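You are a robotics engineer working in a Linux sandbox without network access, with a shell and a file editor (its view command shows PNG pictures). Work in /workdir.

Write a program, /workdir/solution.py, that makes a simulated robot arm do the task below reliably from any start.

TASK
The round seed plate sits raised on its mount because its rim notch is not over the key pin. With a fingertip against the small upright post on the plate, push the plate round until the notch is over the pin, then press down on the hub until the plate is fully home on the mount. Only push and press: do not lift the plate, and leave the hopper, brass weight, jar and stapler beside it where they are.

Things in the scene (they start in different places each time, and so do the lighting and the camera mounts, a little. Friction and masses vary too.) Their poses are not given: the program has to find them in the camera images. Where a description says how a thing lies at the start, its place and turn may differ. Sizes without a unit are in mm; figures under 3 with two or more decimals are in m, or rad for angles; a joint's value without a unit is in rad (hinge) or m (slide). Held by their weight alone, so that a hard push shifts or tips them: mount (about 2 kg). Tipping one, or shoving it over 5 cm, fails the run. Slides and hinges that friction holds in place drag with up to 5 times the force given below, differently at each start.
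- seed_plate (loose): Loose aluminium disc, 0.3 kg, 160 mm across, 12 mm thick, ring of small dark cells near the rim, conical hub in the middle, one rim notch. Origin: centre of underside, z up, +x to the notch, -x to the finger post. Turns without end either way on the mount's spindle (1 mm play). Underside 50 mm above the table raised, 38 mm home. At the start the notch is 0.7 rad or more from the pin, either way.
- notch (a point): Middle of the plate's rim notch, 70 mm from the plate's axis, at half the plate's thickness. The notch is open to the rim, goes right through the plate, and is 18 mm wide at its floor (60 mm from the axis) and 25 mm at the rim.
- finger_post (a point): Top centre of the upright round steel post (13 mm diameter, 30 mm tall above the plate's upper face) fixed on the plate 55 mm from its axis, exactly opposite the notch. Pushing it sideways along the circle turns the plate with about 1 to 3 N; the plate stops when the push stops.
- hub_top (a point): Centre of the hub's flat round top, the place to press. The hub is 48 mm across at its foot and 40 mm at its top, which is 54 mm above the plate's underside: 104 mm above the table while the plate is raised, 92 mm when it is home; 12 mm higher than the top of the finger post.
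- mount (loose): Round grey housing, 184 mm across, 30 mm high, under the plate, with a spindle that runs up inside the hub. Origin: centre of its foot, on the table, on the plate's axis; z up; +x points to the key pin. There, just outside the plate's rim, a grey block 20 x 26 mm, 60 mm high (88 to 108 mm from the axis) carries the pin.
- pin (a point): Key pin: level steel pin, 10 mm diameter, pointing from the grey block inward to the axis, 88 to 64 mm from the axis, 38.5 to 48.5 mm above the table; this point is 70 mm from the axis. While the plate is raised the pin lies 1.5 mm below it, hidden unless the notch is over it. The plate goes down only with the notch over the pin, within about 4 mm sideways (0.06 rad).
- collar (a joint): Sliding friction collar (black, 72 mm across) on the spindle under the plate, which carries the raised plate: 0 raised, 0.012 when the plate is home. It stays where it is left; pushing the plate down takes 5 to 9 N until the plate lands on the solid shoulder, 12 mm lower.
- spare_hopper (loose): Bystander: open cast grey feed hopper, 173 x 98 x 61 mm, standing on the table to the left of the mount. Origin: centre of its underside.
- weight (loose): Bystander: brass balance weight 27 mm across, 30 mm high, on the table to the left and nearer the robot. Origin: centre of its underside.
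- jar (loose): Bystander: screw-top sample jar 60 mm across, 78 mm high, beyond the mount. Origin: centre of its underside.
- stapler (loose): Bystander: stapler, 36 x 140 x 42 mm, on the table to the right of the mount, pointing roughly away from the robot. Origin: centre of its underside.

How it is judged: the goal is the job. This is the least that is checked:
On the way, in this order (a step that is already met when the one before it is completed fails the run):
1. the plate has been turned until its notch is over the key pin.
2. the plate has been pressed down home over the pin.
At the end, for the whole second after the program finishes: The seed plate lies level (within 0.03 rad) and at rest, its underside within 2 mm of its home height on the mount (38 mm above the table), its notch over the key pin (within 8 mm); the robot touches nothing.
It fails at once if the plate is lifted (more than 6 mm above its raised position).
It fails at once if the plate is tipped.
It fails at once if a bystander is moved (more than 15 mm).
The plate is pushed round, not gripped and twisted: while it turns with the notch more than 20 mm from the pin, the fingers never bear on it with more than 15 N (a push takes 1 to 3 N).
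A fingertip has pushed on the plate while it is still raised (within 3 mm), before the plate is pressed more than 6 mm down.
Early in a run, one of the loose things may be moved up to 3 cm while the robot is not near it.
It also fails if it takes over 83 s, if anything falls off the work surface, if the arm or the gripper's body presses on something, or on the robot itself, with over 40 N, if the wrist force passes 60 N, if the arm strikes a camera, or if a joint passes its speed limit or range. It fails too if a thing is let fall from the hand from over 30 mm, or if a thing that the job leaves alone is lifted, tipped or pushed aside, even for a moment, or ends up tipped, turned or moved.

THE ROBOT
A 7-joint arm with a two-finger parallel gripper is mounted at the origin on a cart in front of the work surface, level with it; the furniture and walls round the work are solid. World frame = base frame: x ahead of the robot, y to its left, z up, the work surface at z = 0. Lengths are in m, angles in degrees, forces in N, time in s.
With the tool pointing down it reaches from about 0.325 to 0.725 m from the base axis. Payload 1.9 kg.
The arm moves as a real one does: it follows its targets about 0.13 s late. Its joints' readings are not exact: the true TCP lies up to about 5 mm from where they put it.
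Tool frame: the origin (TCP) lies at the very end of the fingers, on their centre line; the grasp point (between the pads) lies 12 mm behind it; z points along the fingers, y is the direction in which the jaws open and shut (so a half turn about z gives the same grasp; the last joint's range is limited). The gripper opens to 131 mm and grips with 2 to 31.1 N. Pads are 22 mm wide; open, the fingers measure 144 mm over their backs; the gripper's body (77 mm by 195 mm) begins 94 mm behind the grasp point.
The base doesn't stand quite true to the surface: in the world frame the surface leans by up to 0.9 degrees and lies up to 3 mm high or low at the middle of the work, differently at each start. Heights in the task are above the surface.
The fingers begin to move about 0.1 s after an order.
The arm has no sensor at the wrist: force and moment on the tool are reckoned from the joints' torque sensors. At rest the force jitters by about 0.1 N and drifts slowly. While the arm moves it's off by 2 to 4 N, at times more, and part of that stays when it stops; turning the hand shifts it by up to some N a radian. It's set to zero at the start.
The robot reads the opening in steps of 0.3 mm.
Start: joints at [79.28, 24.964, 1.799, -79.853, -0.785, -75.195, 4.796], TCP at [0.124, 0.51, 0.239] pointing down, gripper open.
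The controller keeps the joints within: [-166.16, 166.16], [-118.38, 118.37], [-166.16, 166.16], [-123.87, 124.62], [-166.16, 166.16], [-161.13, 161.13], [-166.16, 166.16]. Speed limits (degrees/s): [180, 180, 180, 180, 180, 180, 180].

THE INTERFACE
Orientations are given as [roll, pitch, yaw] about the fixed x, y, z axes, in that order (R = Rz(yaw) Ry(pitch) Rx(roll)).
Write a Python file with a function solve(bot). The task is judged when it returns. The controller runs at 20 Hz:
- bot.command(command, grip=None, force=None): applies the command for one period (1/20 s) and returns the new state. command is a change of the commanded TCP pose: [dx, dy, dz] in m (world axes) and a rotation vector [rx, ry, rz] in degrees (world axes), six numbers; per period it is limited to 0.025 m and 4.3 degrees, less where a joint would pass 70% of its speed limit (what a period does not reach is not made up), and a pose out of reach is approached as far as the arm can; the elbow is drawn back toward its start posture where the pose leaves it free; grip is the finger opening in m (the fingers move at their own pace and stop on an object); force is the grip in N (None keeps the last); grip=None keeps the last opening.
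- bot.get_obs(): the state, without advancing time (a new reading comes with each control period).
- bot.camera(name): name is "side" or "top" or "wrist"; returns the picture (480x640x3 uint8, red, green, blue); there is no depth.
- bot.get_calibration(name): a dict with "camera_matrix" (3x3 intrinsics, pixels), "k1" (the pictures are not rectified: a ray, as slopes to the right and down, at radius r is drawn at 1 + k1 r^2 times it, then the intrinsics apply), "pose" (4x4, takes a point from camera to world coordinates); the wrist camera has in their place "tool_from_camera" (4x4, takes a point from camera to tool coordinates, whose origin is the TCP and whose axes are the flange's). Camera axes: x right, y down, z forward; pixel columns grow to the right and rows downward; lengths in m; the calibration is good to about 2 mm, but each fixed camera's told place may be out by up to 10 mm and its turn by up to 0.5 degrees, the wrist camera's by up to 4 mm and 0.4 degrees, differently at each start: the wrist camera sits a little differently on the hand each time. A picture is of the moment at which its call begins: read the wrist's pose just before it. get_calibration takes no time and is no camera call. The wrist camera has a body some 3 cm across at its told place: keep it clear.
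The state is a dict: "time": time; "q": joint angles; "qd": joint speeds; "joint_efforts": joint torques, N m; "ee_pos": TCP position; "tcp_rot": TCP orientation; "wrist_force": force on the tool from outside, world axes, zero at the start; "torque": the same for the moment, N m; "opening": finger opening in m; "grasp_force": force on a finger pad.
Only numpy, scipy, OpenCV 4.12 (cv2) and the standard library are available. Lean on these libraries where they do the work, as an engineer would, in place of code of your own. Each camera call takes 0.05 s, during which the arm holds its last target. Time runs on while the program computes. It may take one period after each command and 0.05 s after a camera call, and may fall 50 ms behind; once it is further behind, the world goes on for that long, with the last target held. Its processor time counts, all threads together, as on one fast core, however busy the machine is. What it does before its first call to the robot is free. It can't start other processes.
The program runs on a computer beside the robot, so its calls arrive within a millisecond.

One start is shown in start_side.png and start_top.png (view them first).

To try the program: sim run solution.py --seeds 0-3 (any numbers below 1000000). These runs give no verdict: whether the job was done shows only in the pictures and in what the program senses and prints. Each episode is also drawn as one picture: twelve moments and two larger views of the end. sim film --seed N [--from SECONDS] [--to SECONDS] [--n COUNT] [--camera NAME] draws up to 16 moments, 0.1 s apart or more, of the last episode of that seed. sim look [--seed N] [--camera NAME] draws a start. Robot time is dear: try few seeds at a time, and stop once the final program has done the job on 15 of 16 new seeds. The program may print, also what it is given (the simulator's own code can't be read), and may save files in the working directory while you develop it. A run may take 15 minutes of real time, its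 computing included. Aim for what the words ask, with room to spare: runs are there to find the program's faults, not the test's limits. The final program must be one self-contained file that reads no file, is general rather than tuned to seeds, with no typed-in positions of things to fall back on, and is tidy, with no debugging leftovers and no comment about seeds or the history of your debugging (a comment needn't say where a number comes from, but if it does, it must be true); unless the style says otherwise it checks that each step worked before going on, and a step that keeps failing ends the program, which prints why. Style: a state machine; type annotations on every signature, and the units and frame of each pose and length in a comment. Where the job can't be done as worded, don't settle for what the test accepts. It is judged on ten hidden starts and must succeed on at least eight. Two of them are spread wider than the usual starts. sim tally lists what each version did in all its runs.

View /workdir/start_side.png

View /workdir/start_top.png

```bash
cd /workdir; ls -la; sim --help; sim run --help; sim look --help; sim film --help; python3 -V; nproc
```

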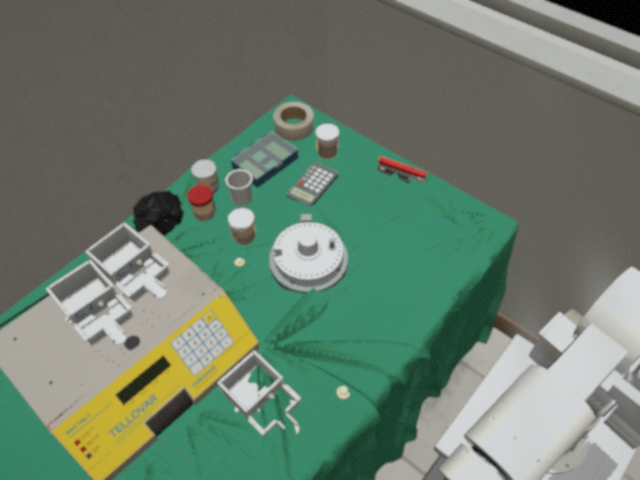

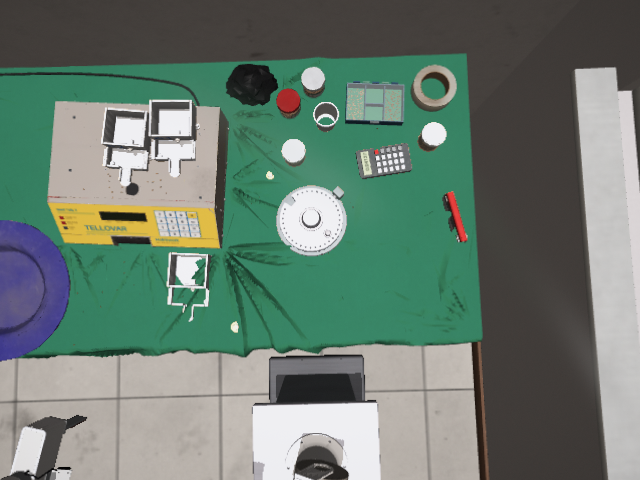

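```text
total 780
drwxr-xr-x  3 agent agent   4096 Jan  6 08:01 .
drwxr-xr-x 23 root  root    4096 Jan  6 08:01 ..
drwxr-xr-x  2 agent agent   4096 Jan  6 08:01 pics
-rw-r--r--  1 agent agent 456008 Jan  1  1970 start_side.png
-rw-r--r--  1 agent agent 326965 Jan  1  1970 start_top.png
usage: sim [-h] {run,look,film,tally} ...

positional arguments:
  {run,look,film,tally}

options:
  -h, --help            show this help message and exit
usage: sim run [-h] [--seeds SEEDS] [--film] program

positional arguments:
  program

options:
  -h, --help     show this help message and exit
  --seeds SEEDS
  --film
usage: sim look [-h] [--seed SEED] [--camera CAMERA]

options:
  -h, --help       show this help message and exit
  --seed SEED
  --camera CAMERA
usage: sim film [-h] [--seed SEED] [--from START] [--to STOP] [--n N]
                [--camera CAMERA]

options:
  -h, --help       show this help message and exit
  --seed SEED
  --from START
  --to STOP
  --n N
  --camera CAMERA
Python 3.13.15
4
```

```bash
cd /workdir; for s in 0 1 2 3 4 5; do sim look --seed $s --camera top; done; sim look --seed 0 --camera wrist; sim look --seed 0; ls pics; sim tally; python3 -c "import cv2,scipy,matplotlib;print(scipy.__version__)"
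```

```text
picture: /workdir/pics/look_1.png
picture: /workdir/pics/look_2.png
picture: /workdir/pics/look_3.png
picture: /workdir/pics/look_4.png
picture: /workdir/pics/look_5.png
picture: /workdir/pics/look_6.png
picture: /workdir/pics/look_7.png
picture: /workdir/pics/look_8.png
look_1.png
look_2.png
look_3.png
look_4.png
look_5.png
look_6.png
look_7.png
look_8.png
no runs yet
Traceback (most recent call last):
  File "<string>", line 1, in <module>
    import cv2,scipy,matplotlib;print(scipy.__version__)
    ^^^^^^^^^^^^^^^^^^^^^^^^^^^
ModuleNotFoundError: No module named 'matplotlib'
```

```bash
cd /workdir; python3 -c "
import cv2,numpy as np
im=[cv2.imread(f'pics/look_{i}.png') for i in range(1,9)]
print([i.shape for i in im])
cv2.imwrite('m.png',np.vstack([np.hstack(im[0:3]),np.hstack(im[3:6])]))"
```

View /workdir/m.png

View /workdir/pics/look_7.png

```text
[(480, 640, 3), (480, 640, 3), (480, 640, 3), (480, 640, 3), (480, 640, 3), (480, 640, 3), (480, 640, 3), (480, 640, 3)]
```

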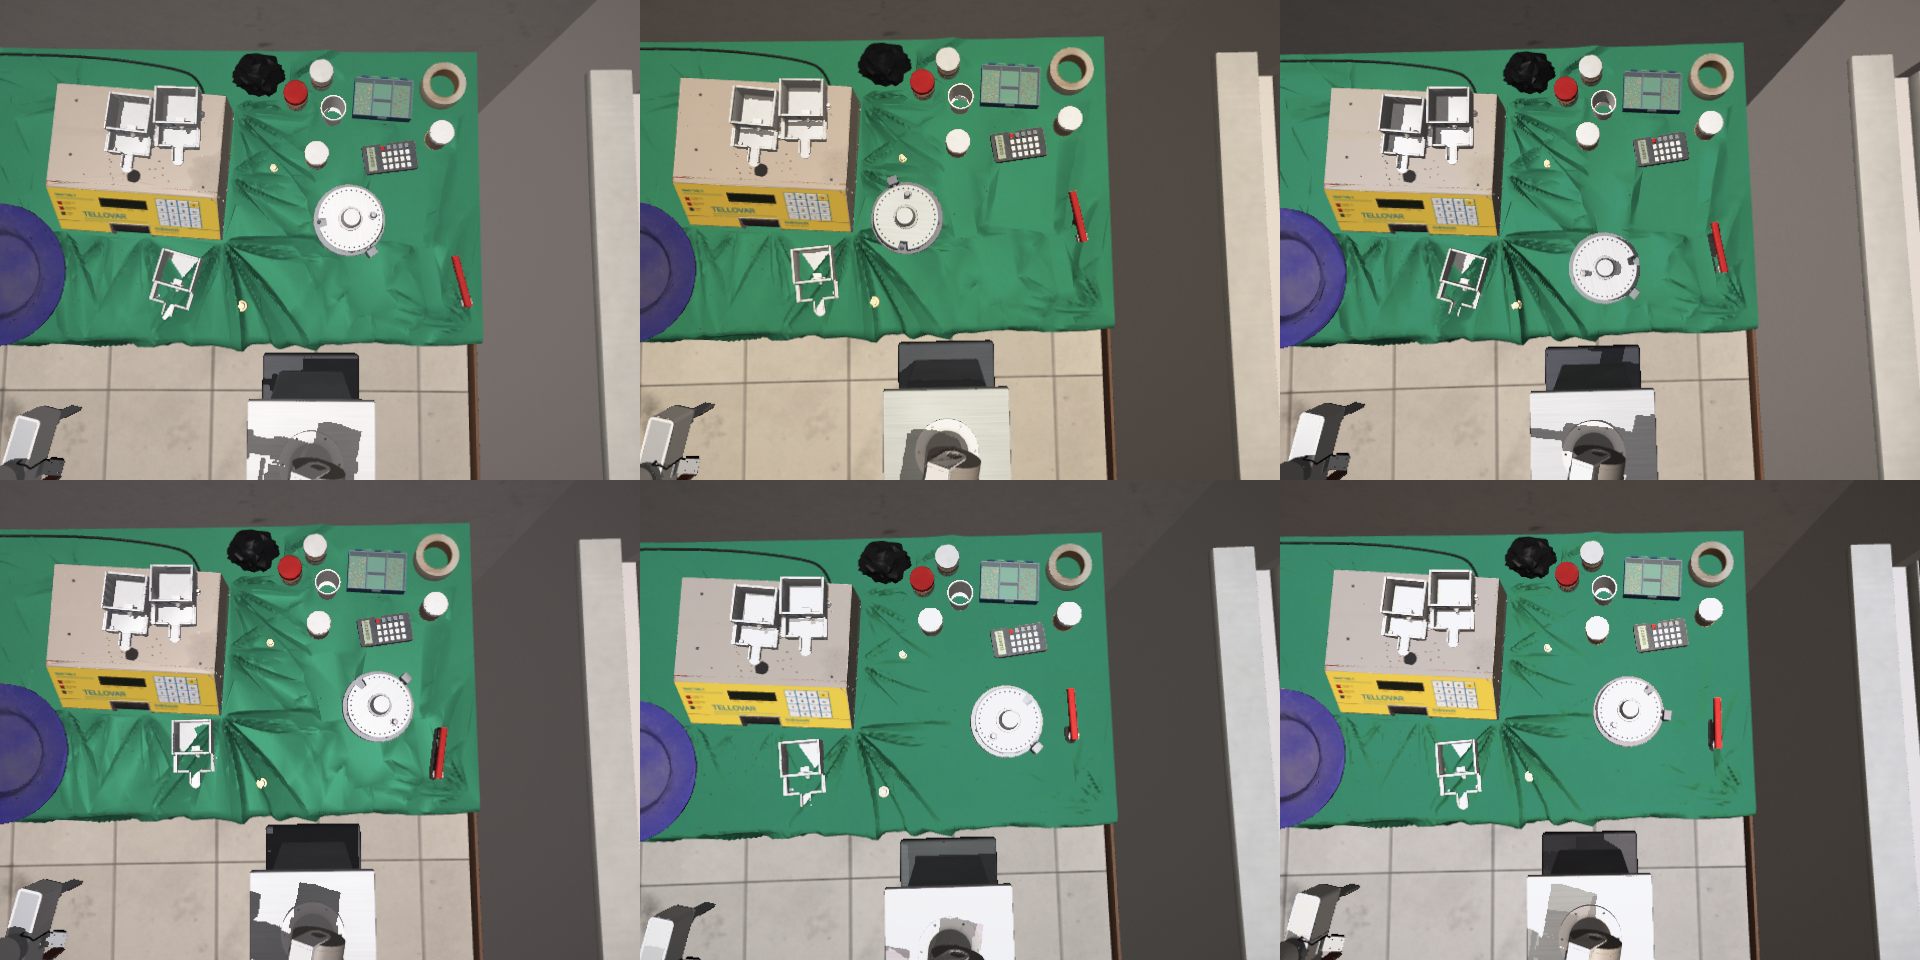

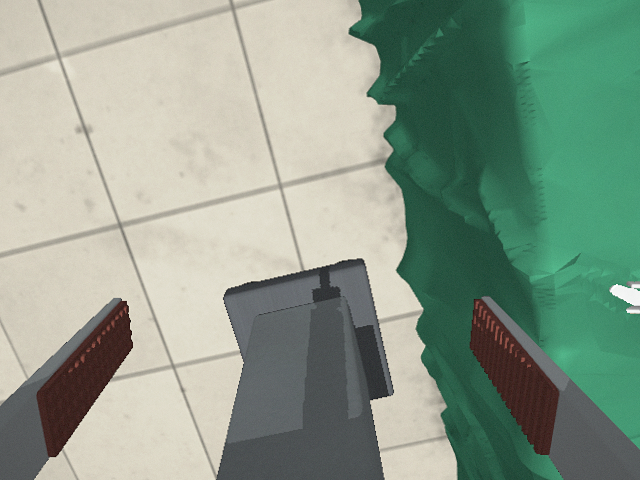

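```bash
cd /workdir; mkdir -p data; cat > p0.py <<'E'
import numpy as np, pickle
def solve(bot):
    np.set_printoptions(precision=4,suppress=True)
    print(bot.get_obs())
    for n in ("top","side","wrist"): print(n,bot.get_calibration(n))
    pickle.dump({n:(bot.camera(n),bot.get_calibration(n)) for n in ("top","side","wrist")},open("data/p0.pkl","wb"))
E
sim run p0.py --seeds 0; ls data
```

```text
seed 0: ran (1.45 s)
  peaks (forces smoothed over 0.04 s; joint_speed as a share of its limit): {'wrist_N': 0.19, 'joint_speed': 0.0}
  printed:
    {'time': 0.0, 'q': array([ 79.2796,  25.4927,   1.8793, -80.2104,  -0.6803, -75.1946,
             4.7967]), 'qd': array([-0.1148, -0.6152, -0.2622,  0.292 , -0.1037,  0.1406,  0.0001]), 'joint_efforts': array([ -0.1299, -24.6035,  -1.6351,   8.7266,  -0.6346,  -0.0341,
             0.0423]), 'ee_pos': array([0.1224, 0.5074, 0.2314]), 'tcp_rot': array([-179.9207,    0.8939,   76.3651]), 'wrist_force': array([0., 0., 0.]), 'torque': array([-0.0025, -0.0016, -0.0038]), 'grasp_force': 0.0, 'opening': 0.131246}
    top {'camera_matrix': array([[541.5153,   0.    , 310.5279],
           [  0.    , 541.5153, 222.7484],
           [  0.    ,   0.    ,   1.    ]]), 'k1': 0.027925563759008756, 'pose': array([[-0.0002, -0.9957,  0.0925,  0.4731],
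           [-1.    ,  0.0008,  0.0069, -0.0052],
           [-0.0069, -0.0925, -0.9957,  1.4018],
           [ 0.    ,  0.    ,  0.    ,  1.    ]])}
    side {'camera_matrix': array([[598.0628,   0.    , 315.0363],
           [  0.    , 598.0628, 244.7909],
           [  0.    ,   0.    ,   1.    ]]), 'k1': 0.008434452867260855, 'pose': array([[-0.7607, -0.5123,  0.3986,  0.0424],
           [-0.649 ,  0.613 , -0.4507,  0.5733],
           [-0.0134, -0.6015, -0.7987,  1.1433],
           [ 0.    ,  0.    ,  0.    ,  1.    ]])}
    wrist {'camera_matrix': array([[501.3391,   0.    , 312.1035],
           [  0.    , 501.3391, 238.7564],
           [  0.    ,   0.    ,   1.    ]]), 'k1': -0.046619446371517034, 'tool_from_camera': array([[ 0.0004, -0.9618, -0.2737,  0.0827],
           [ 1.    ,  0.0004,  0.    ,  0.006 ],
           [ 0.0001, -0.2737,  0.9618, -0.1792],
           [ 0.    ,  0.    ,  0.    ,  1.    ]])}
1 run
p0.pkl
```

```bash
cd /workdir; python3 -c "
import pickle,cv2,numpy as np
d=pickle.load(open('data/p0.pkl','rb'))
cv2.imwrite('m.png',cv2.resize(np.hstack([d['top'][0],d['side'][0]])[:,:,::-1],None,fx=1.5,fy=1.5,interpolation=cv2.INTER_CUBIC))"
```

View /workdir/m.png

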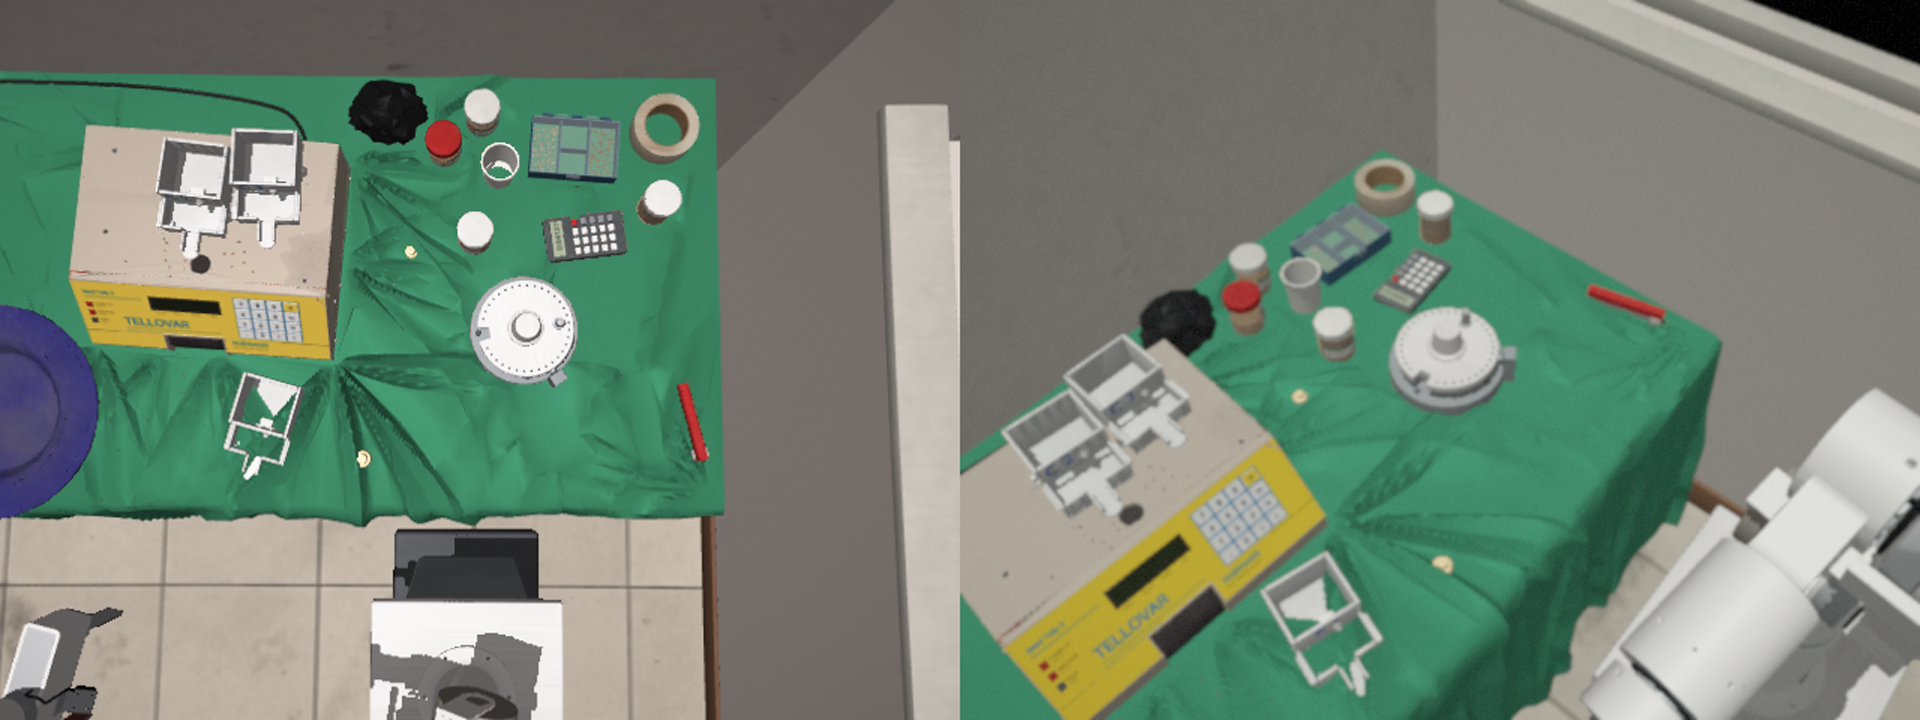

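```bash
cd /workdir; cat > tri.py <<'E'
import pickle,cv2,numpy as np
d=pickle.load(open('data/p0.pkl','rb'))
def ray(n,p):
    c=d[n][1]; u=cv2.undistortPoints(np.array([[p]],float),c['camera_matrix'],np.array([c['k1'],0,0,0]))[0,0]
    v=c['pose'][:3,:3]@[*u,1]; return c['pose'][:3,3],v/np.linalg.norm(v)
for nm,a,b in [('mach front',(328,293),(1272,437)),('mach back',(338,145),(1165,340)),('hop',(297,131),(1122,337)),('hub',(527,326),(1447,332)),('mach low',(333,358),(1325,520))]:
    A=0;B=0
    for o,v in (ray('top',np.array(a)/1.5),ray('side',(np.array(b)-[960,0])/1.5)):
        P=np.eye(3)-np.outer(v,v);A=A+P;B=B+P@o
    print(nm,np.linalg.solve(A,B).round(3))
E
python3 tri.py
cat > p1.py <<'E'
import numpy as np, pickle, cv2, time
from scipy.spatial.transform import Rotation as Rot
def proj(c,T,P):
    Q=(P-T[:3,3])@T[:3,:3]; u=Q[...,:2]/Q[...,2:]; u=u*(1+c['k1']*(u**2).sum(-1,keepdims=True))
    K=c['camera_matrix']; return (u*K[0,0]+K[:2,2]).astype(np.float32)
def coarse(im,c):
    s=.004; X,Y=np.meshgrid(np.arange(.2,.9,s),np.arange(-.45,.45,s),indexing='ij')
    m=proj(c,c['pose'],np.dstack([X,Y,0*X+.055]))
    g=cv2.remap(im.min(2),m,None,cv2.INTER_LINEAR).astype(np.float32)
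    k=np.arange(-30,31)*s; r=np.hypot(*np.meshgrid(k,k)); t=(r<.086).astype(np.float32)
    sc=cv2.matchTemplate(g,t,cv2.TM_CCOEFF_NORMED); i,j=np.unravel_index(sc.argmax(),sc.shape)
    return np.array([X[i+30,j+30],Y[i+30,j+30]]),sc.max()
def solve(bot):
    np.set_printoptions(precision=4,suppress=True)
    top=(bot.camera('top'),bot.get_calibration('top'))
    c,s=coarse(*top); print(c,s)
    o=bot.get_obs(); st={'p':o['ee_pos'].copy(),'R':Rot.from_euler('xyz',o['tcp_rot'],degrees=True)}
    log=[]
    def move(p,yaw,T,grip=0.):
        R=Rot.from_euler('xyz',[180,0,yaw],degrees=True); dp=np.array(p)-st['p']; dr=(R*st['R'].inv()).as_rotvec(degrees=True)
        n=int(T*20); s=np.linspace(0,1,n+1); s=s*s*(3-2*s)
        for d in np.diff(s): log.append(bot.command([*(dp*d),*(dr*d)],grip=grip))
        for _ in range(10): o=bot.command([0]*6); log.append(o)
        st['p']=np.array(p);st['R']=R
        print(round(o['time'],1),o['ee_pos']-p,o['tcp_rot'],o['q'].round(),o['wrist_force'],o['opening'])
    shots=[]
    def shot():
        o=bot.get_obs(); shots.append((bot.camera('wrist'),o))
    for yaw,z,back,g in [(0,.2,.04,.13),(0,.14,.03,.13),(0,.16,.05,0),(90,.16,.05,0),(-10,.16,.05,0),(-90,.16,.05,0)]:
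        a=np.radians(yaw); move([*(c-back*np.array([np.cos(a),np.sin(a)])),z],yaw,3 if not shots else 1.8,g); shot()
    pickle.dump(dict(top=top,cal=bot.get_calibration('wrist'),shots=shots,log=log,c=c),open(f"data/p1_{c[0]:.3f}_{c[1]:.3f}.pkl","wb"))
E
sim run p1.py --seeds 1,4 || sim run p1.py --seeds 4; ls data
```

```text
mach front [0.657 0.223 0.104]
mach back [0.899 0.209 0.111]
hop [0.903 0.264 0.167]
hub [ 0.608 -0.099  0.068]
mach low [ 0.56   0.233 -0.005]
seed 1: ran (16.65 s)
  peaks (forces smoothed over 0.04 s; joint_speed as a share of its limit): {'wrist_N': 0.36, 'joint_speed': 0.45}
  printed:
    [0.576 0.098] 0.91927564
    3.5 [0.0013 0.0003 0.0049] [179.8952  -0.5129  -0.0326] [ 21.  32. -11. -76.   6. -72.  10.] [-4.5096  2.8024 -0.058 ] 0.129876
    5.9 [0.0014 0.0001 0.0046] [179.8846  -0.5086  -0.054 ] [ 16.  34.  -3. -82.   2. -64.  13.] [-5.5466  0.5534  1.1286] 0.129876
    8.2 [0.0014 0.0001 0.0048] [179.8906  -0.5174  -0.0564] [ 15.  30.  -1. -85.   0. -65.  14.] [-2.0009  0.7764  0.8157] 0.000548
    10.6 [0.0013 0.     0.0048] [179.8947  -0.519   89.9499] [ -0.  33.  14. -79.  -8. -69. -76.] [1.9389 2.5428 0.218 ] 0.000548
    12.9 [0.0014 0.0002 0.0048] [179.8996  -0.5259 -10.0491] [ 21.  32.  -8. -82.   4. -65.  23.] [-4.3715  2.2173  0.3852] 0.000548
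    15.3 [0.0014 0.0001 0.0048] [179.8777  -0.5317 -90.0569] [ 24.  41. -10. -68.   7. -72. 104.] [-5.622   5.0723 -0.6938] 0.000548
seed 4: ran (16.65 s)
  peaks (forces smoothed over 0.04 s; joint_speed as a share of its limit): {'wrist_N': 0.4, 'joint_speed': 0.44}
  printed:
    [ 0.548 -0.15 ] 0.9402107
    3.5 [0.0014 0.0004 0.0049] [179.9043  -0.5248  -0.0227] [ -2.  31. -16. -78.   9. -71. -19.] [3.8555 4.8032 0.9536] 0.129876
    5.9 [0.0013 0.0001 0.0047] [179.8958  -0.5147  -0.0483] [ -8.  33.  -6. -84.   4. -62. -15.] [1.3025 5.2314 0.4603] 0.129876
    8.2 [0.0013 0.0001 0.0048] [179.8984  -0.514   -0.0472] [-11.  29.  -3. -87.   1. -64. -14.] [ 4.6432  6.0967 -2.3844] 0.000548
    10.6 [0.0013 0.0001 0.0048] [179.9009  -0.5251  89.9544] [ -25.   34.   14.  -78.   -8.  -70. -101.] [0.0555 0.9143 1.3196] 0.000548
    12.9 [0.0014 0.0002 0.0049] [179.901   -0.5355 -10.0436] [ -6.  30.  -9. -86.   5. -64.  -5.] [2.2255 4.1384 0.6871] 0.000548
    15.3 [0.0013 0.0001 0.0048] [179.8849  -0.5281 -90.053 ] [  1.  36. -13. -76.   8. -68.  78.] [ 6.1326  2.6402 -1.2794] 0.000548
seed 1 drawn, picture: /workdir/pics/film_3_1.png
seed 4 drawn, picture: /workdir/pics/film_3_4.png
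2 run
p0.pkl
p1_0.548_-0.150.pkl
p1_0.576_0.098.pkl
```

```bash
cd /workdir; python3 -c "
import pickle,cv2,numpy as np,glob
for k,f in enumerate(sorted(glob.glob('data/p1*'))):
  im=[s[0][:,:,::-1] for s in pickle.load(open(f,'rb'))['shots']]
  cv2.imwrite(f'm{k}.png',np.vstack([np.hstack(im[0:3]),np.hstack(im[3:6])]))"
```

View /workdir/m0.png

View /workdir/m1.png

View /workdir/pics/film_3_1.png

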